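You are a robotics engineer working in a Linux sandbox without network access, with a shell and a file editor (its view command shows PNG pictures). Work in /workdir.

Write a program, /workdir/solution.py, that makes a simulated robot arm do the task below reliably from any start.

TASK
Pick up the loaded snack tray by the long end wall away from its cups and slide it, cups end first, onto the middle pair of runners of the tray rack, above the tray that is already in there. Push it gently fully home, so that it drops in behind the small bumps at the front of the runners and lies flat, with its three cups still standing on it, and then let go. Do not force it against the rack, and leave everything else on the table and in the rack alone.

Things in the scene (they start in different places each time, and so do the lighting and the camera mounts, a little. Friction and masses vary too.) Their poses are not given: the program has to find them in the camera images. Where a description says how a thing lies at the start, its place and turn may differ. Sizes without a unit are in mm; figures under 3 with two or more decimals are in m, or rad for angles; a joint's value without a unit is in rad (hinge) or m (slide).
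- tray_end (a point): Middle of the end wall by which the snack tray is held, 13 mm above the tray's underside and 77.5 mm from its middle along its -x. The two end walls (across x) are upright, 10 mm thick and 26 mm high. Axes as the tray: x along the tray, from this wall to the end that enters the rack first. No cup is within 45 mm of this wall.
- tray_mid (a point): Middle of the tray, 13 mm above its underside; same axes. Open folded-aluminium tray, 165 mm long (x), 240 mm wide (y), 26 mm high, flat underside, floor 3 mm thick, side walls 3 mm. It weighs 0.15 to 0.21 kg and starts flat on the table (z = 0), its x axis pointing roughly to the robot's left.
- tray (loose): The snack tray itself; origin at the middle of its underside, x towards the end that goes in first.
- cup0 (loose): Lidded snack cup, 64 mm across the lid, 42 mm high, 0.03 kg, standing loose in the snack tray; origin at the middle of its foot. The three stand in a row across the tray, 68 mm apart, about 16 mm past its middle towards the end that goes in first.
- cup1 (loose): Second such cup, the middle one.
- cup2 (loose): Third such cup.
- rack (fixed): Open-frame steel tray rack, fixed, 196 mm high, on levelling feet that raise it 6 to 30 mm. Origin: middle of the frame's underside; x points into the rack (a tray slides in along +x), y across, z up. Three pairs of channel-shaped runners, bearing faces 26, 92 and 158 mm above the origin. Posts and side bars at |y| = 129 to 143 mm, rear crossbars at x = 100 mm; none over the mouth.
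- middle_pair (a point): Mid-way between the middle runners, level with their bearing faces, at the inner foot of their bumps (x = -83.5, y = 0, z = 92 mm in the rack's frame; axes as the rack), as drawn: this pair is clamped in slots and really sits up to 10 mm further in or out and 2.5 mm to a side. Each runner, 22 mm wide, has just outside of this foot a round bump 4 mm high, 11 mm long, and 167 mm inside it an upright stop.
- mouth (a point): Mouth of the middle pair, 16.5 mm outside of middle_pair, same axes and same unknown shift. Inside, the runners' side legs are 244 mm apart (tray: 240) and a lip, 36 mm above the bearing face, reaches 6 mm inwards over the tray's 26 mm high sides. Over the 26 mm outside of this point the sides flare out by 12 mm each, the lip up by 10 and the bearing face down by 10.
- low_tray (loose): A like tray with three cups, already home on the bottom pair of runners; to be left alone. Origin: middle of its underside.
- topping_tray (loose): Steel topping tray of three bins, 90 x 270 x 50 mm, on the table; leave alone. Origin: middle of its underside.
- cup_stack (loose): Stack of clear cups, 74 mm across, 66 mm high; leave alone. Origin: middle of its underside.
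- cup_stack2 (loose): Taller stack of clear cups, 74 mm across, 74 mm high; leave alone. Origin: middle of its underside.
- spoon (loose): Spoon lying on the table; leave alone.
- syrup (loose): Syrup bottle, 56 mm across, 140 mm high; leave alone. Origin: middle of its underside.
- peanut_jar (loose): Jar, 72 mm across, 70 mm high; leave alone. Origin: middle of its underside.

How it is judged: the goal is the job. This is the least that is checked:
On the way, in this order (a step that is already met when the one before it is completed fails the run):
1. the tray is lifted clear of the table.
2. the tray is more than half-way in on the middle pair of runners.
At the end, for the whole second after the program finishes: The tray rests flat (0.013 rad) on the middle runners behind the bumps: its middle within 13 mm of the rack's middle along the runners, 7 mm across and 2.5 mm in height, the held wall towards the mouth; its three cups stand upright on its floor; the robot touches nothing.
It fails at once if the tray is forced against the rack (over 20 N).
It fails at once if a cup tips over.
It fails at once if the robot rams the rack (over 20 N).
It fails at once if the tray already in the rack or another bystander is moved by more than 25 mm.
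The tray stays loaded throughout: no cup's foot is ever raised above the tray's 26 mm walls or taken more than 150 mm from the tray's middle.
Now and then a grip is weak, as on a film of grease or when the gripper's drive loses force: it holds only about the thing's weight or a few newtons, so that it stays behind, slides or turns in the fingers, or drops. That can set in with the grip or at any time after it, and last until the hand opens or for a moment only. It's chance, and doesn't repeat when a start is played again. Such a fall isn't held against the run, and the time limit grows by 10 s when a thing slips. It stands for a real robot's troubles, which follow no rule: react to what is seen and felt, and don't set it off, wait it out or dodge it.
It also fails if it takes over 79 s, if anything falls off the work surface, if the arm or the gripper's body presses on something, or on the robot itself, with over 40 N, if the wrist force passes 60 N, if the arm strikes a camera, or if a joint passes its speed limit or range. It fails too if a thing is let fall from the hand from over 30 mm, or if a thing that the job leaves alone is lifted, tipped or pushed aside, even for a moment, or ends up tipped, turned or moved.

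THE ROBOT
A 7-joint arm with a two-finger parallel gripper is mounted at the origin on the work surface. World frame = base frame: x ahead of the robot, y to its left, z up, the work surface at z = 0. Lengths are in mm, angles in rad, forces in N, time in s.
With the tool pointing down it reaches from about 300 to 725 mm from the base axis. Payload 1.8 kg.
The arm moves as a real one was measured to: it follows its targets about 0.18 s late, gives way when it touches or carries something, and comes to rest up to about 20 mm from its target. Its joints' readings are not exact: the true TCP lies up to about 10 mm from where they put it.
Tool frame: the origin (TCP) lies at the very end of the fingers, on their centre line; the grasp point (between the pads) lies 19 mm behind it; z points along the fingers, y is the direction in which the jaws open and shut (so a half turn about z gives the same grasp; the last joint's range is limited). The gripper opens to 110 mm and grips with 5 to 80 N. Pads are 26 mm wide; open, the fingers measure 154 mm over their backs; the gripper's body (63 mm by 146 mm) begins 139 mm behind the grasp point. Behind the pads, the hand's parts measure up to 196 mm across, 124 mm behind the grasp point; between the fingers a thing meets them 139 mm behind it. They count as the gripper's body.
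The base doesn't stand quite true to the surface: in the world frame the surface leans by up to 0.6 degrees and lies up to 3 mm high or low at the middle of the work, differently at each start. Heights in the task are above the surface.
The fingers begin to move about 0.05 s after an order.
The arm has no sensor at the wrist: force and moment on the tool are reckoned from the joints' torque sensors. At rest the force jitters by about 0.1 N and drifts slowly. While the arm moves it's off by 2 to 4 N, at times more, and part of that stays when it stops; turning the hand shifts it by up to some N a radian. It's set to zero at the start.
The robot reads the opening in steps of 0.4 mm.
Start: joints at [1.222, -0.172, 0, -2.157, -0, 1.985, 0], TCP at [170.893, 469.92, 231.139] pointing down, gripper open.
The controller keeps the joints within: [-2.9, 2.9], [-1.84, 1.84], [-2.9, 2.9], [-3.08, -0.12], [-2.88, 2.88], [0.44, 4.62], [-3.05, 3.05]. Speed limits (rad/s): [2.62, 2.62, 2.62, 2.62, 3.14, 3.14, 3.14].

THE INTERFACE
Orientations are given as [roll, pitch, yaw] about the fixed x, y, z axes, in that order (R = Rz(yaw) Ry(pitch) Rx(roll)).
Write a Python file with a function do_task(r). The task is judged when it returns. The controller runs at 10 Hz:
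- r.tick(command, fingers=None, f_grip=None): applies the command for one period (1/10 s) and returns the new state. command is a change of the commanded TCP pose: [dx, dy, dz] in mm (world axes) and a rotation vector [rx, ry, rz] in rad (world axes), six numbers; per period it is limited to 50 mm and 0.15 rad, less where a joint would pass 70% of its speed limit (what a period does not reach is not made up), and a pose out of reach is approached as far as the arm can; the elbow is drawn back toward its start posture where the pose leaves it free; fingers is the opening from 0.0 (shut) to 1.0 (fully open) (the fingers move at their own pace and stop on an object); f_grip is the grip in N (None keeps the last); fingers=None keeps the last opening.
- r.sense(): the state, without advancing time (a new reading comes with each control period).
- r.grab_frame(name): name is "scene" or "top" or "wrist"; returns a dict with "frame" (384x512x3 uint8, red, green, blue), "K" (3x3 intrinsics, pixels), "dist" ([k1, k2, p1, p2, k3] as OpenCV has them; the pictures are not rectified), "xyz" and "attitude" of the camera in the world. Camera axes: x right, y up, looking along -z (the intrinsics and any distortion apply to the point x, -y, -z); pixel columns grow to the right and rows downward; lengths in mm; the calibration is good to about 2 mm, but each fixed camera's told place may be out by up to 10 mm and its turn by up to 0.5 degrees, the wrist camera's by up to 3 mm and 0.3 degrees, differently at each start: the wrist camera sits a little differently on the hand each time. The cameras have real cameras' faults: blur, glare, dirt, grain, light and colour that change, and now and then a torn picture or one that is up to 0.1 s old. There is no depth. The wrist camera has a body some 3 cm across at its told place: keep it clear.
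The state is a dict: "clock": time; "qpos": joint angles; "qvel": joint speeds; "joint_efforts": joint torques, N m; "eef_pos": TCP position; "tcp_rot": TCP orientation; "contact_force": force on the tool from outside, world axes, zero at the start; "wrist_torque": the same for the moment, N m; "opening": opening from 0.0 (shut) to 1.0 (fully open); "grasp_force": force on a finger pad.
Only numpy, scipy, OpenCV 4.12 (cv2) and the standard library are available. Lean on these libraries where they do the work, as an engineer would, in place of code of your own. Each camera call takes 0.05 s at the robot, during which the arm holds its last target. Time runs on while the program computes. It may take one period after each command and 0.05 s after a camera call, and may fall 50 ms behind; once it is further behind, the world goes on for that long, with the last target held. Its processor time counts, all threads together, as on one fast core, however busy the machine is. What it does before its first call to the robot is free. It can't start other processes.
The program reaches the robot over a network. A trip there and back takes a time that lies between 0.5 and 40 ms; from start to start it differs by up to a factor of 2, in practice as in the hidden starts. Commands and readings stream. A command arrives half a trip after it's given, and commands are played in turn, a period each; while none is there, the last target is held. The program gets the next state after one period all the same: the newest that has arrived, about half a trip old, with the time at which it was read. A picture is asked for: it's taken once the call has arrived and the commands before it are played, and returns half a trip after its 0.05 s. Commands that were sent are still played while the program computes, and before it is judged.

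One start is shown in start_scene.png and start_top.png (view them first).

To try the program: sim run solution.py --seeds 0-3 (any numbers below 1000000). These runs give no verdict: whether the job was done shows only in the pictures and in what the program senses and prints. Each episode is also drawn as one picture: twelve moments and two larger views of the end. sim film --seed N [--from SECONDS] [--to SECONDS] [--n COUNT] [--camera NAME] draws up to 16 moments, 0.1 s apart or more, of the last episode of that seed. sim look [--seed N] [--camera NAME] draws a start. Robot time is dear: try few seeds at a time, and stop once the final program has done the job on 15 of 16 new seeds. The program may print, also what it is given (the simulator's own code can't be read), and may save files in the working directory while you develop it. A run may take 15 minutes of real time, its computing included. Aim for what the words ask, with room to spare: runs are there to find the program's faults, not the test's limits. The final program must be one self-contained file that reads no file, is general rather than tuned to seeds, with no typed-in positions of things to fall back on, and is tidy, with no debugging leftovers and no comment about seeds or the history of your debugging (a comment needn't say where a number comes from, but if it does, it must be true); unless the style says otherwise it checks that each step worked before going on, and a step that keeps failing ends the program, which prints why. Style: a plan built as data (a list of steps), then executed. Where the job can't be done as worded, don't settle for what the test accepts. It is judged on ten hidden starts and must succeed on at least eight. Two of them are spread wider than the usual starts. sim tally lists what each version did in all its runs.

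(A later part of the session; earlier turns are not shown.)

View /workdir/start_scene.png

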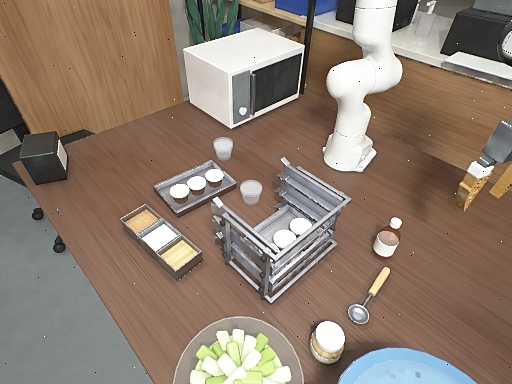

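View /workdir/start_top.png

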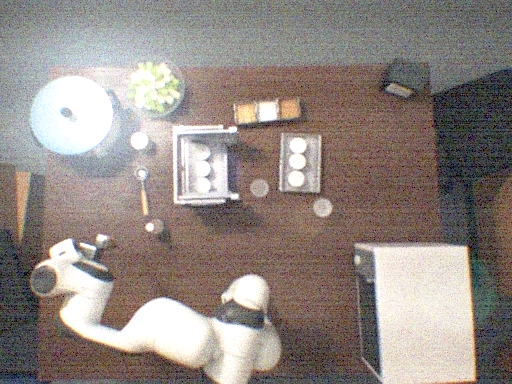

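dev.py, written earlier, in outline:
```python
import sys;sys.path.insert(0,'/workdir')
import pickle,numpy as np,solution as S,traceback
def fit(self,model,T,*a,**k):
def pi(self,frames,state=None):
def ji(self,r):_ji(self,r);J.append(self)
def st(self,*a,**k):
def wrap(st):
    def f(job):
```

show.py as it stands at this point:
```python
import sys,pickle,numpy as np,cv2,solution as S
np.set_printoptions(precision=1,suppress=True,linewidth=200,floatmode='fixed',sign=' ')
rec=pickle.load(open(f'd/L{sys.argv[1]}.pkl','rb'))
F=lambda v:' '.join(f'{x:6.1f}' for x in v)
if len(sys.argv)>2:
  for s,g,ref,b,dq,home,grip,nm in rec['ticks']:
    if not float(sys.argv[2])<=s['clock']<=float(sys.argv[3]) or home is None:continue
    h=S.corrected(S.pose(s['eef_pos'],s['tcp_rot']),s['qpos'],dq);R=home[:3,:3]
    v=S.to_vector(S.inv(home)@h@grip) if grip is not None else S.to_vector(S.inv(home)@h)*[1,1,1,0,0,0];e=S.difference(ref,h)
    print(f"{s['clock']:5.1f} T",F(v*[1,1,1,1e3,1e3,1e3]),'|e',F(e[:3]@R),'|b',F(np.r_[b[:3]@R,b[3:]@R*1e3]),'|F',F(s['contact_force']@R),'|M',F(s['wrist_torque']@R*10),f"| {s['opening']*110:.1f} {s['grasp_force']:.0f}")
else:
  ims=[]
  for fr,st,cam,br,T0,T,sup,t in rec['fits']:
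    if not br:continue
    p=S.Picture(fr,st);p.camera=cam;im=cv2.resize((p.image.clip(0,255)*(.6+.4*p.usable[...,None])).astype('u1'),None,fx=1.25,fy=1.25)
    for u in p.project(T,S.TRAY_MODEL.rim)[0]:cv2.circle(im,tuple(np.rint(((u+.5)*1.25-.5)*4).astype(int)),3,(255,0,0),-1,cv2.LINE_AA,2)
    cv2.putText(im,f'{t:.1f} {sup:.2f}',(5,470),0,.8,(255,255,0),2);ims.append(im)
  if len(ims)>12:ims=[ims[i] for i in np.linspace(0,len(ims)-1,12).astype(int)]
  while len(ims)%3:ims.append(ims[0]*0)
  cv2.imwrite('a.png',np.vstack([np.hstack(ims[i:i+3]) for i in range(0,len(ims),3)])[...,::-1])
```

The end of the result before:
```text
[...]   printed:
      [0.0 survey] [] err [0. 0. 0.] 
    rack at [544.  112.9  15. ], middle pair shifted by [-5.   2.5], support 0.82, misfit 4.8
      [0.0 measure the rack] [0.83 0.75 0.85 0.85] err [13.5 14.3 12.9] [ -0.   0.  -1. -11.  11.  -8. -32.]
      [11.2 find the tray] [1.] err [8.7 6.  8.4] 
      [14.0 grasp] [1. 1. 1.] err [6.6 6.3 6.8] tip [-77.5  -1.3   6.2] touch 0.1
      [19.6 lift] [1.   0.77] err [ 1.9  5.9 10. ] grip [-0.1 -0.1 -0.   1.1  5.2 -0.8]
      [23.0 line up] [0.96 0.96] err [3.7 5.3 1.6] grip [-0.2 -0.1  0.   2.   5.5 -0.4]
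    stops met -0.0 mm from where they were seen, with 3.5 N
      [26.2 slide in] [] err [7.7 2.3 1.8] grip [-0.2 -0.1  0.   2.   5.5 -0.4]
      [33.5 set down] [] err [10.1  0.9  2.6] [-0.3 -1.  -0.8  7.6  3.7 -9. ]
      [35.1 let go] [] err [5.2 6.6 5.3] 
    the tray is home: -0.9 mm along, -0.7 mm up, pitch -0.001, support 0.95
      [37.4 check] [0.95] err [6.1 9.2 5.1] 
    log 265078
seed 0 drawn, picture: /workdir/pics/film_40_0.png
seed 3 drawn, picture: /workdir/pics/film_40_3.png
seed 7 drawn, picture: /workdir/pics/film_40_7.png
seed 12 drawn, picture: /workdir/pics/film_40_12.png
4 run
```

```bash
cd /workdir; cat > fault.py <<'E'
import sys;sys.path.insert(0,'/workdir')
import dev,solution as S,json
CFG=json.load(open('/workdir/fault.json'));cur={}
def mark(st):
    def f(job):cur['n']=st.name;cur['t']=job.arm.state['clock'];st.action(job)
    return st._replace(action=f)
S.PLAN[:]=[mark(s) for s in S.PLAN]
class P:
    def __init__(s,r):s.r=r;s.on=None;s.f=1.;s.n=0
    def sense(s):return s.r.sense()
    def grab_frame(s,n):return s.r.grab_frame(n)
    def tick(s,c,fingers=None,f_grip=None):
        name,dt,kind=CFG[str(int(dev.rec['frames'][0][0][0]['xyz'][0]*1000))];t=s.r.sense()['clock']
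        if fingers is not None:s.f=fingers
        if s.on is None and cur['n']==name and t>cur['t']+dt and s.f==0:s.on=True;print('INJECT',kind,name,round(t,1))
        if s.on and s.f>0:s.on=False
        f=s.f
        if s.on:
            s.n+=1
            if kind=='weak':f_grip=5
            elif s.n<5:f=.3
        return s.r.tick(c,fingers=f,f_grip=f_grip)
def do_task(r):dev.do_task(P(r))
E
echo '{"269431":["grasp",0,"weak"],"267491":["line up",0.8,"weak"],"268396":["slide in",2.4,"weak"],"265078":["slide in",4.0,"drop"]}' > fault.json
sim run fault.py --seeds 1,3,5,12 | grep -v 'survey\|rack'
```

```text
seed 1: ran (64.0 s, 3.17 s of it while the program computed)
  peaks (forces smoothed over 0.04 s; joint_speed as a share of its limit): {'wrist_N': 4.66, 'joint_speed': 0.4}
  printed:
      [11.2 find the tray] [1.] err [11.9 14.5  9.6] 
    INJECT weak grasp 19.7
      [14.4 grasp] [1.] err [9.4 9.1 8.2] tip [-78.4  -0.9   6.2] touch 0.0
    20.1 s: 'grasp' failed: the grip has gone weak
      [22.9 find the tray] [1.] err [ 5.7 16.4  9.9] 
      [24.5 grasp] [0.97 1.   1.  ] err [3.2 8.  5.7] tip [-78.8  -0.1   6.3] touch 0.0
      [30.3 lift] [] err [0. 0. 0.] grip [ 0. -0.  0.  0.  0.  0.]
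    30.6 s: 'lift' failed: the grip has gone weak
      [34.0 find the tray] [1.] err [ 8.  15.7  9.8] 
      [35.6 grasp] [0.99 0.95 0.95] err [3.3 7.7 5.7] tip [-78.7  -0.2   6.3] touch 0.0
      [41.4 lift] [0.94 0.94] err [2.3 6.9 9.3] grip [-0.  -0.1 -0.1  0.3 26.1  1.5]
      [44.7 line up] [0.94 0.94] err [3.6 6.2 2.7] grip [-0.3 -0.1 -0.   0.2 27.7  1.9]
    stops met +0.9 mm from where they were seen, with 3.5 N
      [49.7 slide in] [] err [8.1 2.9 1.1] grip [-0.3 -0.1 -0.   0.2 27.7  1.9]
      [57.1 set down] [] err [10.5  1.3  2.3] [ 1.  -1.3 -0.9  8.2  3.6 -8.3]
      [58.7 let go] [] err [4.7 6.4 5.1] 
    the tray is home: +0.5 mm along, -0.2 mm up, pitch -0.001, support 0.56
      [61.1 check] [0.56] err [11.7  6.9  5.4] 
    log 269431
seed 3: ran (59.6 s, 2.83 s of it while the program computed)
  peaks (forces smoothed over 0.04 s; joint_speed as a share of its limit): {'wrist_N': 9.74, 'joint_speed': 0.41}
  printed:
      [11.4 find the tray] [1.] err [10.   4.2 10.3] 
      [14.3 grasp] [1. 1. 1.] err [9.2 6.9 9.8] tip [-77.8  -2.5   6.1] touch 0.0
      [20.2 lift] [1. 1.] err [ 1.8  6.9 10.2] grip [-0.1 -0.1 -0.  -0.6  7.9  0.4]
    INJECT weak line up 24.4
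      [23.6 line up] [] err [4.2 3.6 2.2] grip [-0.1 -0.1 -0.  -0.6  7.9  0.4]
    24.6 s: 'line up' failed: the grip has gone weak
      [30.9 find the tray] [1.] err [11.3 22.4  9.1] 
      [32.4 grasp] [0.84 0.93 0.93] err [4.8 7.  7.8] tip [-78.1  -0.9   5.1] touch 0.0
      [38.2 lift] [0.92 0.9 ] err [2.7 6.2 9.3] grip [-0.3 -0.  -0.   0.1 10.3  1.2]
      [41.6 line up] [0.92 0.92] err [6.1 5.  2.2] grip [-0.3  0.1 -0.   0.6 10.7  1.5]
    stops met +0.2 mm from where they were seen, with 3.0 N
      [45.4 slide in] [] err [7.6 3.  1.7] grip [-0.3  0.1 -0.   0.6 10.7  1.5]
      [52.7 set down] [] err [10.   2.   1.8] [ 0.9 -0.3  0.2 11.1  1.2 -5.6]
      [54.3 let go] [] err [3.  8.4 6.9] 
    the tray is home: +0.8 mm along, -0.0 mm up, pitch +0.000, support 0.57
      [56.7 check] [0.57] err [ 9.4 14.4  6.6] 
    log 267491
seed 5: ran (41.99 s, 2.66 s of it while the program computed)
  peaks (forces smoothed over 0.04 s; joint_speed as a share of its limit): {'wrist_N': 4.87, 'joint_speed': 0.4}
  printed:
      [11.5 find the tray] [1.] err [ 7.  13.3 10.8] 
      [14.6 grasp] [0.99 0.99 0.99] err [4.8 8.8 7.6] tip [-77.7  -1.4   6.4] touch 0.1
      [20.5 lift] [0.99 0.99] err [1.8 7.6 9.8] grip [-0.1 -0.   0.  -0.1  4.7 -0.2]
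      [23.7 line up] [0.57 0.57] err [4.6 5.5 2.9] grip [-0.2 -0.1  0.  -1.9 -0.2 -0.6]
    INJECT weak slide in 30.5
    stops met -0.1 mm from where they were seen, with 2.5 N
      [28.0 slide in] [] err [7.  3.4 2.8] grip [-0.2 -0.1  0.  -1.9 -0.2 -0.6]
      [35.2 set down] [] err [9.4 1.3 1.6] [ 0.4 -1.  -0.2  5.4  3.2 -9. ]
      [36.7 let go] [] err [3.4 7.3 6.8] 
    the tray is home: +0.1 mm along, -0.2 mm up, pitch +0.000, support 0.70
      [39.1 check] [0.7] err [ 6.2 15.3  6.1] 
    log 268396
seed 12: ran (53.03 s, 2.67 s of it while the program computed)
  peaks (forces smoothed over 0.04 s; joint_speed as a share of its limit): {'wrist_N': 9.97, 'joint_speed': 0.4}
  printed:
      [11.1 find the tray] [1.] err [8.6 5.3 8.3] 
      [14.0 grasp] [1. 1. 1.] err [6.5 5.6 6.6] tip [-77.4  -1.4   6.2] touch 0.1
      [19.6 lift] [1.   0.77] err [1.9 5.9 9.8] grip [-0.1 -0.1 -0.   0.9  7.3 -0.9]
      [23.0 line up] [0.96 0.96] err [3.8 5.3 1.6] grip [-0.2 -0.1 -0.   1.7  7.5 -0.6]
    INJECT drop slide in 30.4
    stops met -0.2 mm from where they were seen, with 2.3 N
      [26.2 slide in] [] err [7.9 3.5 5.1] grip [-0.2 -0.1 -0.   1.7  7.5 -0.6]
      [33.5 set down] [] err [10.3  1.5  5.8] [ 0.7 -1.7  4.6  4.8  2.3 -4.8]
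    35.5 s: 'set down' failed: the tray stays 4.6 mm above the runners
      [37.9 find the tray] [0.99] err [5.1 8.4 3.6] 
      [39.3 grasp] [1.   0.96 0.86] err [4.1 6.9 7.3] tip [-77.5   0.3   6.9] touch 0.0
    stops met -0.0 mm from where they were seen, with 3.7 N
      [43.5 slide in] [] err [7.6 2.5 6.5] grip [0. 0. 0. 0. 0. 0.]
      [46.4 set down] [] err [9.9 1.3 5. ] [-1.7  1.   1.3  6.9  6.4 -9.5]
      [48.0 let go] [] err [6.3 4.5 4.3] 
    the tray is home: -1.3 mm along, -0.9 mm up, pitch -0.001, support 0.99
      [50.2 check] [0.99] err [4.2 5.9 5.2] 
    log 265078
seed 1 drawn, picture: /workdir/pics/film_44_1.png
seed 3 drawn, picture: /workdir/pics/film_44_3.png
seed 5 drawn, picture: /workdir/pics/film_44_5.png
seed 12 drawn, picture: /workdir/pics/film_44_12.png
4 run
```

```bash
cd /workdir; python3 show.py 269431 29.3 32 | cut -c1-50,118-200; echo;python3 show.py 267491 24.2 29.5 | cut -c1-200; echo; python3 show.py 265078 43.3 48.3; sim film --seed 3 --from 24 --to 31 --n 12; sim tally
```

View /workdir/pics/film_44_3.png

```text
 29.4 T -478.3 -147.5 -100.7    0.0   -0.0   -0.0 0 |F    0.9    2.1   -0.2 |M    0.8   -0.4    0.9 | 36.1 0
 29.5 T -478.2 -147.3 -100.9    0.0   -0.0   -0.0 1 |F    0.8    2.1   -0.3 |M    0.7   -0.5    0.9 | 36.1 0
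 29.6 T -478.1 -147.3 -101.1    0.0   -0.0   -0.0 1 |F    0.8    1.8    0.1 |M    0.6   -0.5    0.9 | 36.1 0
 29.7 T -477.9 -147.3 -101.2    0.0   -0.0   -0.0 1 |F    0.7    1.8   -0.1 |M    0.6   -0.4    0.9 | 31.2 0
 29.8 T -477.7 -147.5 -101.2    0.0   -0.0   -0.0 1 |F    1.0    2.4   -0.4 |M    0.9   -2.8    0.4 | 7.4 70
 29.9 T -477.7 -147.5 -101.2    0.0   -0.0   -0.0 1 |F    0.3    2.4   -0.2 |M    1.1   -0.2    0.5 | 7.4 70
 30.0 T -477.7 -147.5 -101.2    0.0   -0.0   -0.0 1 |F    0.2    2.4   -0.1 |M    1.1    0.1    0.2 | 7.4 70
 30.1 T -403.6 -119.1 -107.5    0.1    0.1  363.1 1 |F    0.3    2.5    0.1 |M    1.3   -0.6    0.4 | 8.8 14
 30.5 T -404.1 -119.5 -107.6   -0.3    1.0  362.7 1 |F    0.4    2.6   -0.1 |M    1.2   -0.8    0.5 | 9.1 12
 30.6 T -404.1 -119.5 -107.6   -0.3    1.0  362.7 1 |F    0.4    2.6   -0.1 |M    1.2   -0.8    0.4 | 9.1 12
 30.7 T -404.1 -119.5 -107.6   -0.3    1.0  362.8 1 |F    0.0    2.5   -0.4 |M    1.3    0.2    0.2 | 6.3 70
 30.8 T -404.1 -119.5 -107.6   -0.3    1.0  362.8 1 |F    0.1    2.5   -0.5 |M    1.3    0.2    0.4 | 6.3 70
 30.9 T -404.1 -119.5 -107.6   -0.3    1.0  362.8 1 |F    0.2    2.5   -0.3 |M    1.2    0.2    0.4 | 6.3 70
 31.0 T -404.1 -119.5 -107.6   -0.3    1.0  362.8 1 |F    0.2    2.5   -0.4 |M    1.1    0.1    0.2 | 6.3 70
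 31.1 T -404.1 -119.5 -107.6   -0.3    1.0  362.8 2 |F    0.1    2.6   -0.4 |M    1.2    0.2    0.3 | 6.3 70
 31.2 T -477.7 -147.5 -101.2    0.0   -0.0   -0.0 2 |F    0.4    2.7   -0.6 |M    1.3   -0.3    0.4 | 11.2 0
 31.3 T -477.7 -147.5 -101.2    0.0   -0.0   -0.0 2 |F    0.3    2.7   -0.3 |M    1.2   -0.5    0.4 | 32.2 0
 31.4 T -477.7 -147.5 -101.2    0.0   -0.0   -0.0 2 |F    0.1    2.6   -0.4 |M    1.0   -0.4    0.2 | 35.4 0
 31.5 T -477.7 -147.5 -101.2    0.0   -0.0   -0.0 2 |F    0.3    2.6   -0.2 |M    0.9   -0.3    0.2 | 36.1 0
 31.6 T -477.7 -147.5 -101.2    0.0   -0.0   -0.0 2 |F    0.0    2.6   -0.2 |M    0.8   -0.2    0.2 | 36.1 0
 31.7 T -477.7 -147.6 -101.2    0.0   -0.0   -0.0 2 |F    0.0    2.8   -0.3 |M    1.0   -0.4    0.2 | 36.1 0
 31.8 T -477.7 -147.5 -101.2    0.0   -0.0   -0.0 2 |F    0.2    2.7   -0.4 |M    1.0   -0.3    0.2 | 36.1 0
 31.9 T -477.7 -147.5 -101.2    0.0   -0.0   -0.0 2 |F   -0.0    3.1   -0.3 |M    0.9   -0.3    0.3 | 36.1 0
 32.0 T -477.8 -147.6 -101.1    0.0   -0.0   -0.0 2 |F    0.3    2.8   -0.5 |M    1.0   -0.4    0.4 | 36.1 0

 24.2 T -325.4   43.0    8.9   -1.6   -5.1  176.1 |e    4.2    0.8   -2.0 |b   -5.6   -3.5   21.3   -3.8   23.9  -31.4 |F   -1.6    0.8   -3.8 |M    0.9    4.0   -0.5 | 7.4 70
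 24.4 T -314.8   37.8    8.8   -0.7   -4.5  159.5 |e    3.3    1.8   -2.0 |b   -4.8   -3.3   20.9   -3.7   24.5  -32.9 |F   -1.6   -0.1   -3.6 |M    0.3    3.7   -0.7 | 7.4 70
 24.4 T -303.2   32.3    8.8    0.0   -4.0  142.1 |e    2.0    2.8   -2.0 |b   -4.2   -3.0   20.6   -3.7   25.0  -34.4 |F   -2.9   -1.0   -4.7 |M   -0.0    4.2   -1.2 | 7.4 70
 24.6 T -291.1   26.9    8.9    0.4   -4.3  123.1 |e    0.8    3.4   -2.1 |b   -3.9   -2.5   20.2   -3.9   25.4  -35.9 |F   -1.4   -0.3   -3.1 |M    0.6    1.2   -0.8 | 10.5 5
 24.6 T -279.1   21.9    8.8    1.0   -5.2  103.3 |e   -0.3    3.6   -1.9 |b   -3.7   -1.9   19.8   -4.1   25.9  -37.3 |F   -1.2   -0.7   -3.9 |M    0.3    0.4   -0.8 | 17.2 5
 24.8 T -269.4   18.1    8.7    2.9   -2.6   83.7 |e   -9.5    2.3   -0.1 |b   -3.7   -1.9   19.8   -4.1   25.9  -37.3 |F   -2.0    0.5   -2.8 |M    1.5    2.6   -0.7 | 16.1 5
 24.9 T -262.9   16.1    8.7    3.2   -2.5   80.8 |e  -16.0    4.0   -0.1 |b   -5.4   -1.5   19.8   -4.4   25.4  -33.8 |F    1.0   -0.8   -3.7 |M   -0.1   -2.2   -0.8 | 16.1 5
 24.9 T -267.7   18.1    8.7    3.4   -1.8   89.4 |e  -13.6    3.5   -0.1 |b   -8.3   -0.8   19.8   -4.8   24.9  -29.7 |F    1.8   -1.4   -3.1 |M   -1.2   -3.2   -0.4 | 16.1 5
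 25.1 T -282.0   23.5    8.5    3.7   -0.0  103.9 |e   -5.5    1.5   -0.0 |b  -10.8   -0.1   19.8   -5.2   24.3  -26.5 |F    1.0   -1.4   -2.1 |M   -1.2   -1.1   -0.1 | 16.1 5
 25.1 T -299.4   30.0    8.3    4.2    2.1  115.8 |e    2.9   -0.9    0.0 |b  -11.8    0.2   19.8   -5.7   23.4  -24.2 |F   -1.8   -0.3   -2.5 |M    0.1    1.9   -0.8 | 16.1 5
 25.2 T -314.0   36.2    8.2    4.6    3.7  129.8 |e    6.8   -2.1    0.1 |b  -11.2   -0.0   19.8   -6.3   22.2  -21.4 |F   -1.1   -0.5   -3.3 |M    0.5    1.5   -0.5 | 16.1 5
 25.4 T -324.3   41.5    8.2    4.8    4.6  148.9 |e    5.7   -1.9    0.1 |b  -10.0   -0.4   19.8   -7.0   20.7  -18.0 |F   -2.0   -0.1   -2.8 |M    0.3    1.6   -0.7 | 16.1 5
 25.4 T -332.1   46.1    8.2    4.9    5.1  170.7 |e    2.7   -1.1    0.2 |b   -9.0   -0.7   19.8   -7.8   19.2  -14.8 |F   -0.5   -0.5   -2.8 |M   -0.1    0.2   -0.5 | 16.1 5
 25.6 T -339.5   50.5    8.1    5.1    5.7  189.8 |e    0.9   -0.8    0.2 |b   -8.5   -0.9   19.9   -8.6   17.6  -12.4 |F   -0.2   -0.5   -3.6 |M    0.3   -0.1   -0.5 | 16.1 5
 25.6 T -346.7   54.5    8.1    5.3    6.3  202.3 |e    1.7   -1.6    0.2 |b   -8.4   -1.1   19.9   -9.5   16.0  -10.9 |F   -0.9    0.7   -2.7 |M    0.8    0.8   -0.4 | 16.1 5
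 25.8 T -352.0   57.2    8.1    5.4    6.6  208.2 |e    4.6   -3.0    0.2 |b   -8.0   -1.4   19.9  -10.5   14.3   -9.8 |F   -1.4    0.1   -2.6 |M    0.4    1.7   -0.6 | 16.1 5
 25.9 T -353.8   58.3    8.1    5.4    6.6  211.1 |e    6.4   -3.8    0.2 |b   -7.2   -1.9   20.0  -11.4   12.5   -9.2 |F   -1.6   -1.0   -2.8 |M   -0.2    1.5   -0.5 | 16.1 5
 25.9 T -353.6   58.2    8.2    5.0    6.2  212.4 |e    6.1   -3.7    0.1 |b   -6.1   -2.6   20.0  -12.4   10.8   -9.0 |F   -0.8   -1.0   -2.7 |M   -0.1    1.5   -0.4 | 16.1 5
 26.1 T -353.0   57.9    8.4    4.3    5.3  212.5 |e    5.6   -3.4    0.1 |b   -5.0   -3.3   20.0  -13.3    9.1   -9.1 |F   -1.5   -0.6   -2.8 |M    0.3    2.2   -0.5 | 16.1 5
 26.1 T -352.2   57.6    8.4    3.6    4.2  212.7 |e    4.8   -3.0   -0.8 |b   -3.9   -3.9   20.0  -14.1    7.6   -9.2 |F   -0.6   -0.8   -2.9 |M    0.5    1.7   -0.2 | 16.1 5
 26.2 T -351.5   57.3    8.5    2.9    3.0  213.3 |e    4.1   -2.7   -3.4 |b   -3.1   -4.4   19.9  -14.9    6.4   -9.3 |F   -1.2   -0.0   -3.1 |M    0.9    2.0   -0.4 | 16.1 5
 26.4 T -350.8   57.2    8.4    2.7    1.6  213.7 |e    3.4   -2.6   -7.2 |b   -2.3   -4.9   19.3  -15.5    5.3   -9.6 |F   -1.2   -0.0   -2.5 |M    0.3    2.4   -0.3 | 16.1 5
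 26.4 T -349.4   58.3    6.6    5.4   -1.5  213.6 |e    2.0   -3.6  -10.5 |b   -1.7   -5.4   18.0  -16.0    4.5   -9.9 |F   -1.1   -0.6   -1.6 |M   -0.6    2.5   -0.3 | 15.8 5
 26.6 T -347.4   60.5    2.0   11.9   -6.9  213.5 |e    0.0   -5.8  -11.8 |b   -1.4   -6.0   16.1  -17.2    4.2  -10.2 |F   -1.7   -1.3   -1.5 |M   -0.8    2.2   -0.6 | 15.1 5
 26.6 T -346.2   61.3   -6.1   14.2   -9.4  213.4 |e   -1.2   -6.5  -10.7 |b   -1.4   -7.1   14.0  -19.6    4.7  -10.5 |F   -1.7   -0.4   -1.7 |M   -0.3    2.4   -0.5 | 13.7 5
 26.8 T -346.0   60.6  -16.8   12.5   -8.9  213.5 |e   -1.4   -5.8   -8.0 |b   -1.6   -8.3   12.0  -22.4    5.7  -10.7 |F   -2.0   -0.1   -2.3 |M    0.4    2.6   -0.7 | 12.3 5
 26.9 T -346.2   59.6  -28.4   10.2   -7.5  213.4 |e   -1.1   -4.7   -5.0 |b   -1.8   -9.3   10.6  -25.0    6.6  -11.0 |F   -1.8   -0.6   -1.7 |M   -0.5    2.4   -0.6 | 11.6 5
 26.9 T -346.3   59.0  -39.2    9.6   -7.2  213.0 |e   -1.0   -4.1   -2.9 |b   -2.0  -10.1    9.7  -27.1    7.3  -11.3 |F   -1.1   -1.0   -2.0 |M   -0.4    1.8   -0.3 | 10.5 5
 27.1 T -346.3   58.7  -49.0    9.3   -7.3  212.6 |e   -1.0   -3.8   -2.0 |b   -2.2  -10.9    9.2  -29.0    7.9  -11.5 |F   -1.9   -0.4   -1.7 |M   -0.1    2.3   -0.6 | 10.2 5
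 27.1 T -346.3   58.1  -57.9    8.0   -6.8  212.5 |e   -1.0   -3.2   -1.9 |b   -2.4  -11.6    8.8  -31.0    8.6  -11.6 |F   -2.7   -1.2   -1.8 |M   -0.5    2.9   -0.9 | 9.5 5
 27.2 T -346.4   57.5  -66.4    5.8   -5.6  212.5 |e   -0.9   -2.5   -1.9 |b   -2.6  -12.2    8.5  -32.7    9.2  -11.7 |F   -1.6   -0.1   -2.8 |M    0.9    2.0   -0.4 | 9.1 5
 27.4 T -346.5   56.9  -74.7    4.0   -4.6  212.4 |e   -0.8   -2.0   -1.7 |b   -2.7  -12.6    8.1  -34.0    9.6  -11.8 |F   -2.6    0.1   -1.6 |M    0.4    2.5   -0.9 | 9.1 5
 27.4 T -346.6   56.7  -82.7    3.2   -4.1  212.3 |e   -0.7   -1.7   -1.0 |b   -2.9  -13.0    7.8  -34.9    9.9  -11.8 |F   -1.7    0.9   -2.4 |M    1.4    1.7   -0.5 | 8.8 5
 27.6 T -346.6   56.6  -89.8    3.0   -4.0  212.1 |e   -0.7   -1.6   -0.3 |b   -3.0  -13.3    7.6  -35.7   10.1  -11.9 |F   -1.5    0.1   -2.8 |M    0.9    1.8   -0.5 | 8.8 5
 27.6 T -346.5   56.2  -92.5    2.3   -4.0  212.2 |e   -0.8   -1.2   -2.9 |b   -3.1  -13.6    7.6  -36.5   10.3  -11.9 |F   -1.5    1.7    5.2 |M    7.4   -1.1   -0.6 | 9.1 5
 27.8 T -346.7   55.3  -92.4    0.0   -2.9  212.4 |e   -0.6   -0.3   -7.1 |b   -3.3  -13.8    7.1  -37.1   10.5  -12.0 |F   -1.9    0.9    2.7 |M    5.0   -0.0   -0.7 | 9.1 5
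 27.9 T -346.8   54.8  -92.7   -1.7   -1.9  212.6 |e   -0.5    0.3   -9.5 |b   -3.4  -13.8    5.8  -37.3   10.5  -12.1 |F   -2.2    1.6    5.5 |M    6.8   -0.8   -0.9 | 9.1 5
 27.9 T -346.9   54.3  -92.9   -3.3   -1.1  212.8 |e   -0.4    0.7  -10.3 |b   -3.5  -13.8    4.1  -37.1   10.5  -12.2 |F   -2.2    1.9    7.6 |M    7.6   -1.1   -1.0 | 9.1 5
 28.1 T -347.0   54.1  -93.0   -4.0   -0.8  212.8 |e   -0.3    0.9  -10.2 |b   -3.5  -13.7    2.2  -36.7   10.3  -12.3 |F   -2.0    2.3    8.1 |M    8.0   -1.5   -0.8 | 9.1 5
 28.1 T -422.6   34.8  -86.9   -0.0    0.0   -0.0 |e    0.2    0.6    0.1 |b   -3.5  -13.7    2.2  -36.7   10.3  -12.3 |F   -1.7    2.0    8.6 |M    7.2   -0.2   -0.7 | 8.8 6
 28.2 T -422.4   35.0  -89.9   -0.0    0.0   -0.0 |e    0.0    0.4    3.1 |b   -3.5  -13.7    2.2  -36.7   10.3  -12.3 |F   -2.8   -0.8   -1.6 |M    0.6    1.7   -1.2 | 30.8 0
 28.4 T -421.7   35.9  -93.0   -0.0    0.0   -0.0 |e   -0.7   -0.4    6.1 |b   -3.5  -13.7    2.2  -36.7   10.3  -12.3 |F   -2.0   -1.1   -1.3 |M    0.1    1.3   -0.8 | 35.4 0
 28.4 T -421.3   36.0  -93.7   -0.0    0.0   -0.0 |e   -1.1   -0.6    6.9 |b   -3.5  -13.7    2.2  -36.7   10.3  -12.3 |F   -1.4   -1.0   -1.4 |M    0.3    0.8   -0.7 | 36.1 0
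 28.6 T -421.3   35.8  -93.7   -0.0    0.0   -0.0 |e   -1.1   -0.4    6.8 |b   -3.5  -13.7    2.2  -36.7   10.3  -12.3 |F   -1.5   -1.0   -0.9 |M    0.1    0.9   -0.7 | 36.1 0
 28.6 T -421.3   35.8  -93.7   -0.0    0.0   -0.0 |e   -1.1   -0.4    6.8 |b   -3.7  -13.7    3.4  -37.0   10.5  -12.7 |F   -1.5   -1.1   -1.2 |M    0.0    1.0   -0.7 | 36.1 0
 28.8 T -421.3   35.8  -93.7   -0.0    0.0   -0.0 |e   -1.1   -0.4    6.8 |b   -3.9  -13.8    4.7  -37.3   10.8  -13.1 |F   -1.3   -1.2   -1.2 |M    0.1    0.8   -0.6 | 36.1 0
 28.9 T -421.3   35.7  -93.6   -0.0    0.0   -0.0 |e   -1.1   -0.3    8.0 |b   -4.1  -13.9    5.9  -37.6   11.0  -13.5 |F   -1.5   -1.1   -1.2 |M    0.2    1.0   -0.7 | 36.1 0
 28.9 T -421.5   35.1  -92.4   -0.0    0.0   -0.0 |e   -0.9    0.3   10.3 |b   -4.3  -13.9    7.3  -37.9   11.2  -13.9 |F   -1.6   -0.9   -1.6 |M    0.6    0.9   -0.8 | 36.1 0
 29.1 T -422.4   33.2  -88.7    0.0   -0.0    0.0 |e   -0.1    2.2   11.6 |b   -4.5  -13.9    9.2  -37.9   11.3  -14.3 |F   -1.2   -0.4   -2.0 |M    1.0    0.8   -0.5 | 36.1 0
 29.1 T -423.8   29.9  -82.1    0.0   -0.0    0.0 |e    1.3    5.5   11.1 |b   -4.5  -13.5   11.3  -36.8   11.0  -14.7 |F    0.2    0.2   -2.5 |M    1.6   -0.2    0.1 | 36.1 0
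 29.2 T -424.6   28.0  -73.5    0.0   -0.0    0.0 |e    2.0    7.5    9.2 |b   -4.3  -12.5   13.3  -33.9    9.8  -15.1 |F   -1.8    0.8   -2.1 |M    2.0    1.2   -0.9 | 36.1 0
 29.4 T -424.2   28.4  -64.2    0.0   -0.0    0.0 |e    1.5    7.1    6.5 |b   -3.9  -11.1   15.0  -29.9    8.2  -15.6 |F   -1.6   -0.6   -1.7 |M    1.1    0.8   -0.5 | 36.1 0
 29.4 T -423.4   29.8  -55.2    0.0   -0.0    0.0 |e    0.6    5.7    3.6 |b   -3.7   -9.8   16.1  -26.2    6.8  -16.0 |F   -0.6   -1.3   -1.1 |M    0.5    0.2   -0.3 | 36.1 0

 43.6 T    0.1   -0.5   -1.5   -0.5    0.5   -1.8 |e   -0.0    0.0   -0.0 |b   -2.4  -12.6    4.2  -36.7    4.5   -6.3 |F    0.7    1.7    0.7 |M   -2.1   -0.1    3.1 | 7.4 70
 43.8 T    0.1   -0.5   -1.5   -0.5    0.5   -1.8 |e    0.0    0.0    0.0 |b   -2.4  -12.6    4.2  -36.7    4.5   -6.3 |F    0.7    1.8    0.8 |M   -1.8   -0.6    3.1 | 7.4 70
 43.9 T    0.1   -0.5   -1.6   -0.6    0.6   -1.6 |e   -0.1    0.0    0.3 |b   -2.4  -12.6    4.2  -36.7    4.5   -6.3 |F    1.1    1.9    0.8 |M   -1.5   -2.2    3.0 | 7.4 70
 44.0 T   -0.1   -0.5   -1.6   -0.9    1.5   -0.7 |e   -0.2    0.1    1.1 |b   -2.4  -12.6    4.3  -36.7    4.6   -6.3 |F    1.2    1.7   -0.2 |M   -2.0   -1.1    3.1 | 7.4 70
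 44.0 T   -0.5   -0.5   -1.8   -1.5    3.4    1.2 |e   -0.3    0.3    2.3 |b   -2.5  -12.6    4.5  -36.6    4.9   -6.5 |F    1.1    1.1   -0.2 |M   -1.4   -1.5    1.9 | 7.4 70
 44.1 T   -1.1   -0.5   -1.9   -2.2    5.8    3.6 |e   -0.3    0.6    3.7 |b   -2.5  -12.6    4.9  -36.4    5.5   -6.9 |F    1.9    0.7   -0.6 |M    0.4   -1.5    1.4 | 7.4 70
 44.2 T   -1.1   -0.3   -2.1   -2.7    7.4    5.7 |e   -0.8    0.6    5.0 |b   -2.6  -12.5    5.6  -36.1    6.3   -7.7 |F    2.0    1.3   -0.8 |M   -0.4   -0.7    1.6 | 7.4 70
 44.4 T   -1.1   -0.3   -2.1   -3.4    8.7    7.8 |e   -1.3    0.8    6.1 |b   -2.7  -12.3    6.5  -35.6    7.5   -8.9 |F    1.7    1.6   -0.8 |M   -0.1   -2.1    1.3 | 7.4 70
 44.5 T   -1.1   -0.6   -1.8   -4.7    9.9    9.7 |e   -1.7    1.3    6.5 |b   -3.0  -12.2    7.6  -35.0    9.0  -10.3 |F    1.3    1.4   -0.9 |M    0.8   -3.8    0.8 | 7.4 70
 44.5 T   -1.0   -1.0   -1.3   -6.3   10.9   11.5 |e   -1.9    1.9    6.3 |b   -3.3  -12.0    8.8  -34.2   10.6  -12.1 |F    2.1    1.3   -0.4 |M    0.8   -2.9    1.5 | 7.4 70
 44.6 T   -1.1   -1.4   -0.9   -7.6   11.9   12.8 |e   -1.8    2.3    5.8 |b   -3.6  -11.6    9.9  -33.1   12.3  -14.2 |F    2.5    1.6   -0.8 |M    1.0   -1.6    2.0 | 7.4 70
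 44.8 T   -1.2   -1.5   -0.7   -8.2   12.3   13.4 |e   -1.7    2.5    5.6 |b   -3.9  -11.2   10.9  -31.7   13.7  -16.5 |F    2.4    1.8   -1.5 |M    3.0   -0.5    1.5 | 7.4 70
 44.9 T   -1.2   -1.5   -0.7   -8.2   12.4   13.5 |e   -1.7    2.5    5.6 |b   -4.3  -10.7   11.9  -30.3   15.1  -18.9 |F    2.4    1.4   -1.7 |M    2.5   -0.1    1.5 | 7.4 70
 45.0 T   -1.5   -1.5   -0.4   -8.1   13.3   13.7 |e   -1.5    2.5    5.2 |b   -4.6  -10.3   12.9  -28.8   16.5  -21.4 |F    2.6    1.2   -2.2 |M    1.8    2.4    1.6 | 7.4 70
 45.0 T   -2.1   -1.5    0.2   -7.6   15.4   13.3 |e   -0.9    2.4    4.4 |b   -4.8   -9.9   13.9  -27.4   17.7  -23.8 |F    2.5    0.6   -2.4 |M    1.3    4.1    1.8 | 7.4 70
 45.1 T   -2.8   -1.4    0.8   -7.0   18.1   12.8 |e   -0.1    2.3    3.7 |b   -5.0   -9.4   14.7  -26.1   18.5  -26.3 |F    2.1    0.8   -2.0 |M   -0.2    3.8    2.3 | 7.4 70
 45.2 T   -3.4   -1.2    1.1   -5.9   19.9   11.6 |e    0.4    2.0    3.2 |b   -5.0   -9.0   15.3  -24.8   18.9  -28.6 |F    1.5    1.0   -1.9 |M   -0.8    2.4    2.2 | 7.4 70
 45.4 T   -3.7   -1.0    1.3   -4.9   20.6    9.8 |e    0.7    1.7    3.0 |b   -5.0   -8.6   15.9  -23.8   18.9  -30.7 |F    1.6    1.5   -2.2 |M   -2.2    3.3    3.5 | 7.4 70
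 45.5 T   -3.8   -0.9    1.5   -3.8   21.1    7.9 |e    1.6    1.5    2.8 |b   -5.0   -8.3   16.5  -22.9   18.8  -32.4 |F    1.2    1.0   -2.1 |M   -1.7    3.3    2.6 | 7.4 70
 45.5 T   -3.7   -0.8    1.7   -2.9   22.0    6.5 |e    2.7    1.3    2.4 |b   -5.0   -8.0   16.9  -22.2   18.6  -33.9 |F    1.1    1.5   -2.3 |M   -2.8    3.6    3.6 | 7.4 70
 45.6 T   -3.1   -0.6    2.1   -2.0   22.7    5.5 |e    3.3    1.0    2.0 |b   -5.0   -7.8   17.4  -21.7   18.2  -35.1 |F    1.1    1.1   -3.1 |M   -1.9    4.7    2.8 | 7.4 70
 45.8 T   -1.9   -0.2    2.4   -1.4   22.9    4.5 |e    3.3    0.5    1.7 |b   -5.0   -7.6   17.7  -21.4   17.7  -36.0 |F    0.5    1.4   -3.1 |M   -2.3    3.2    2.9 | 7.4 70
 45.9 T   -0.6    0.1    2.6   -1.2   22.9    3.7 |e    3.2    0.2    1.5 |b   -5.0   -7.5   18.1  -21.1   17.2  -36.9 |F    0.6    0.9   -2.9 |M   -1.6    2.2    1.8 | 7.4 70
 46.0 T    0.4    0.3    2.8   -1.0   23.0    2.9 |e    3.4   -0.1    1.3 |b   -5.0   -7.5   18.3  -20.9   16.7  -37.5 |F    0.2    1.3   -2.3 |M   -2.9    0.7    2.5 | 7.4 70
 46.0 T    0.8    0.5    3.0   -0.2   23.3    1.3 |e    4.2   -0.4    1.0 |b   -5.0   -7.5   18.6  -20.8   16.2  -38.0 |F   -0.1    1.2   -3.0 |M   -2.0    2.9    2.1 | 7.4 70
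 46.1 T    0.9    0.5    3.3    0.2   23.7    0.3 |e    5.3   -0.5    0.8 |b   -5.0   -7.6   18.7  -20.7   15.6  -38.3 |F   -0.9    0.9   -3.3 |M   -1.9    4.6    1.6 | 7.4 70
 46.2 T    1.0    0.5    3.5    0.4   24.3    0.1 |e    6.4   -0.5    0.5 |b   -5.0   -7.7   18.9  -20.8   14.9  -38.3 |F   -1.2    0.9   -3.1 |M   -2.0    5.5    1.4 | 7.4 70
 46.4 T    1.0    0.5    3.6    0.4   25.2    0.0 |e    7.6   -0.5    0.3 |b   -5.0   -7.8   19.0  -20.8   14.1  -38.4 |F   -1.7    0.9   -2.7 |M   -2.6    7.3    1.8 | 7.4 70
 46.5 T    1.0    0.5    3.7    0.3   26.1   -0.1 |e    8.7   -0.5    0.1 |b   -5.0   -7.8   19.0  -20.9   13.2  -38.4 |F   -1.6    1.0   -2.8 |M   -2.9    9.2    2.1 | 7.4 70
 46.5 T    1.0    0.4    3.8    0.4   26.4   -0.3 |e    9.9   -0.5    0.0 |b   -5.0   -7.9   19.0  -21.0   12.1  -38.3 |F   -1.7    1.2   -2.7 |M   -2.9    8.9    2.6 | 7.4 70
 46.6 T    1.0    0.4    3.8    0.4   26.4   -0.3 |e    9.8   -0.5   -0.1 |b   -5.0   -8.0   19.1  -21.0   11.0  -38.3 |F   -1.8    1.2   -2.6 |M   -3.4    8.8    2.9 | 7.4 70
 46.8 T    1.0    0.4    3.8    0.4   26.4   -0.3 |e    9.5   -0.4   -0.5 |b   -5.0   -8.1   19.0  -21.1    9.7  -38.2 |F   -1.8    1.2   -2.7 |M   -3.4    9.0    2.8 | 7.4 70
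 46.9 T    1.0    0.4    3.8    0.4   26.4   -0.3 |e    9.0   -0.4   -1.0 |b   -5.0   -8.2   18.9  -21.2    8.3  -38.2 |F   -1.7    1.2   -2.7 |M   -3.3    9.3    2.7 | 7.4 70
 47.0 T    1.0    0.4    3.8    0.4   26.4   -0.4 |e    8.4   -0.3   -1.7 |b   -5.0   -8.2   18.8  -21.2    6.6  -38.1 |F   -1.2    1.6   -2.6 |M   -2.9    6.9    3.1 | 7.4 70
 47.0 T    0.9    0.4    3.8    0.4   26.4   -0.5 |e    7.7   -0.2   -2.5 |b   -5.0   -8.3   18.4  -21.3    4.5  -38.1 |F   -0.1    1.4   -2.7 |M   -3.0    3.8    2.9 | 7.4 70
 47.1 T    0.8    0.3    3.8    0.5   26.2   -1.0 |e    7.0   -0.2   -3.4 |b   -5.0   -8.3   18.0  -21.4    2.0  -38.0 |F    0.3    1.6   -2.9 |M   -3.3    2.9    3.4 | 7.4 70
 47.2 T    0.6    0.1    3.9    1.1   24.5   -3.9 |e    6.5   -0.1   -4.2 |b   -5.0   -8.4   17.4  -21.4   -0.9  -37.8 |F    0.7    1.2   -2.5 |M   -2.2    3.8    3.0 | 7.4 70
 47.4 T    0.0   -0.4    4.0    2.4   21.6   -9.1 |e    6.4    0.0   -4.9 |b   -5.0   -8.4   16.6  -21.6   -4.0  -37.1 |F    1.2    0.9   -2.2 |M   -2.5    4.2    3.1 | 7.4 70
 47.5 T   -0.8   -0.3    3.6    4.9   18.5  -14.8 |e    6.6   -0.5   -5.0 |b   -5.0   -8.4   15.7  -22.1   -6.9  -35.5 |F    0.7    2.1   -1.5 |M   -5.7    0.7    4.1 | 7.4 70
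 47.5 T   -1.4    0.5    2.9    7.8   15.6  -16.0 |e    6.7   -1.3   -4.6 |b   -5.0   -8.5   14.8  -23.0   -9.7  -32.8 |F    1.1   -0.3   -2.2 |M   -7.1    2.4    2.5 | 7.4 70
 47.6 T   -1.8    0.6    2.8    8.4   12.8  -14.6 |e    6.8   -1.2   -4.6 |b   -5.0   -8.7   14.0  -24.4  -12.2  -29.9 |F    0.9   -0.1   -2.0 |M   -4.9    1.8    1.6 | 7.4 70
 47.8 T   -1.8    0.8    2.5    8.3   10.4  -12.4 |e    6.7   -1.2   -4.3 |b   -5.0   -8.9   13.2  -25.9  -14.5  -27.3 |F    0.5    0.4   -1.6 |M   -4.6    0.8    1.9 | 7.4 70
 47.9 T   -1.8    0.9    1.9    7.7    8.3  -10.8 |e    6.7   -1.2   -3.5 |b   -5.0   -9.1   12.4  -27.4  -16.3  -25.0 |F    0.9    1.0   -1.3 |M   -5.6    1.4    2.9 | 7.4 70
 48.0 T   -1.7    1.0    1.3    6.9    6.4   -9.5 |e    6.6   -1.2   -2.8 |b   -5.0   -9.3   11.8  -28.7  -17.8  -23.1 |F    0.6    1.1   -0.8 |M   -5.4    0.1    2.5 | 7.4 70
 48.0 T  -78.9    2.0    8.1   -0.0    0.0    0.0 |e   -0.2   -0.0    0.6 |b   -5.0   -9.3   11.8  -28.7  -17.8  -23.1 |F    1.0    1.6    0.4 |M   -3.4    0.5    3.2 | 12.3 0
 48.1 T  -79.7    1.7    8.2   -0.0    0.0    0.0 |e    0.6    0.3    0.5 |b   -5.0   -9.3   11.8  -28.7  -17.8  -23.1 |F    1.5    1.5    0.6 |M   -3.2   -0.2    2.9 | 32.6 0
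 48.2 T  -82.4    0.8    8.4   -0.0    0.0    0.0 |e    3.3    1.2    0.3 |b   -5.0   -9.3   11.8  -28.7  -17.8  -23.1 |F    1.6    1.6    0.8 |M   -4.3    2.0    4.1 | 35.7 0
picture: /workdir/pics/part_0_3.png
version 1, probe.py: 2 runs, on seeds 0-1; peak wrist force 0 N, highest fall 0 mm, largest shift of a thing to be left alone 0 mm
version 2, probe2.py: 3 runs, on seeds 0-2; peak wrist force 1 N, highest fall 0 mm, largest shift of a thing to be left alone 0 mm
version 3, probe.py: 20 runs, on seeds 0-19; peak wrist force 0 N, highest fall 0 mm, largest shift of a thing to be left alone 0 mm
version 4, probe3.py: 6 runs, on seeds 0-5; peak wrist force 2 N, highest fall 0 mm, largest shift of a thing to be left alone 0 mm
version 5, dev.py: 1 runs, on seeds 2; peak wrist force 6 N, highest fall 0 mm, largest shift of a thing to be left alone 0 mm
version 6, dev.py: 8 runs, on seeds 0-1,3,5,7,12; peak wrist force 8 N, highest fall 0 mm, largest shift of a thing to be left alone 0 mm
version 7, fault.py: 4 runs, on seeds 1,3,5,12; peak wrist force 10 N, highest fall 32 mm, largest shift of a thing to be left alone 0 mm
The program as it stands hasn't run.
```

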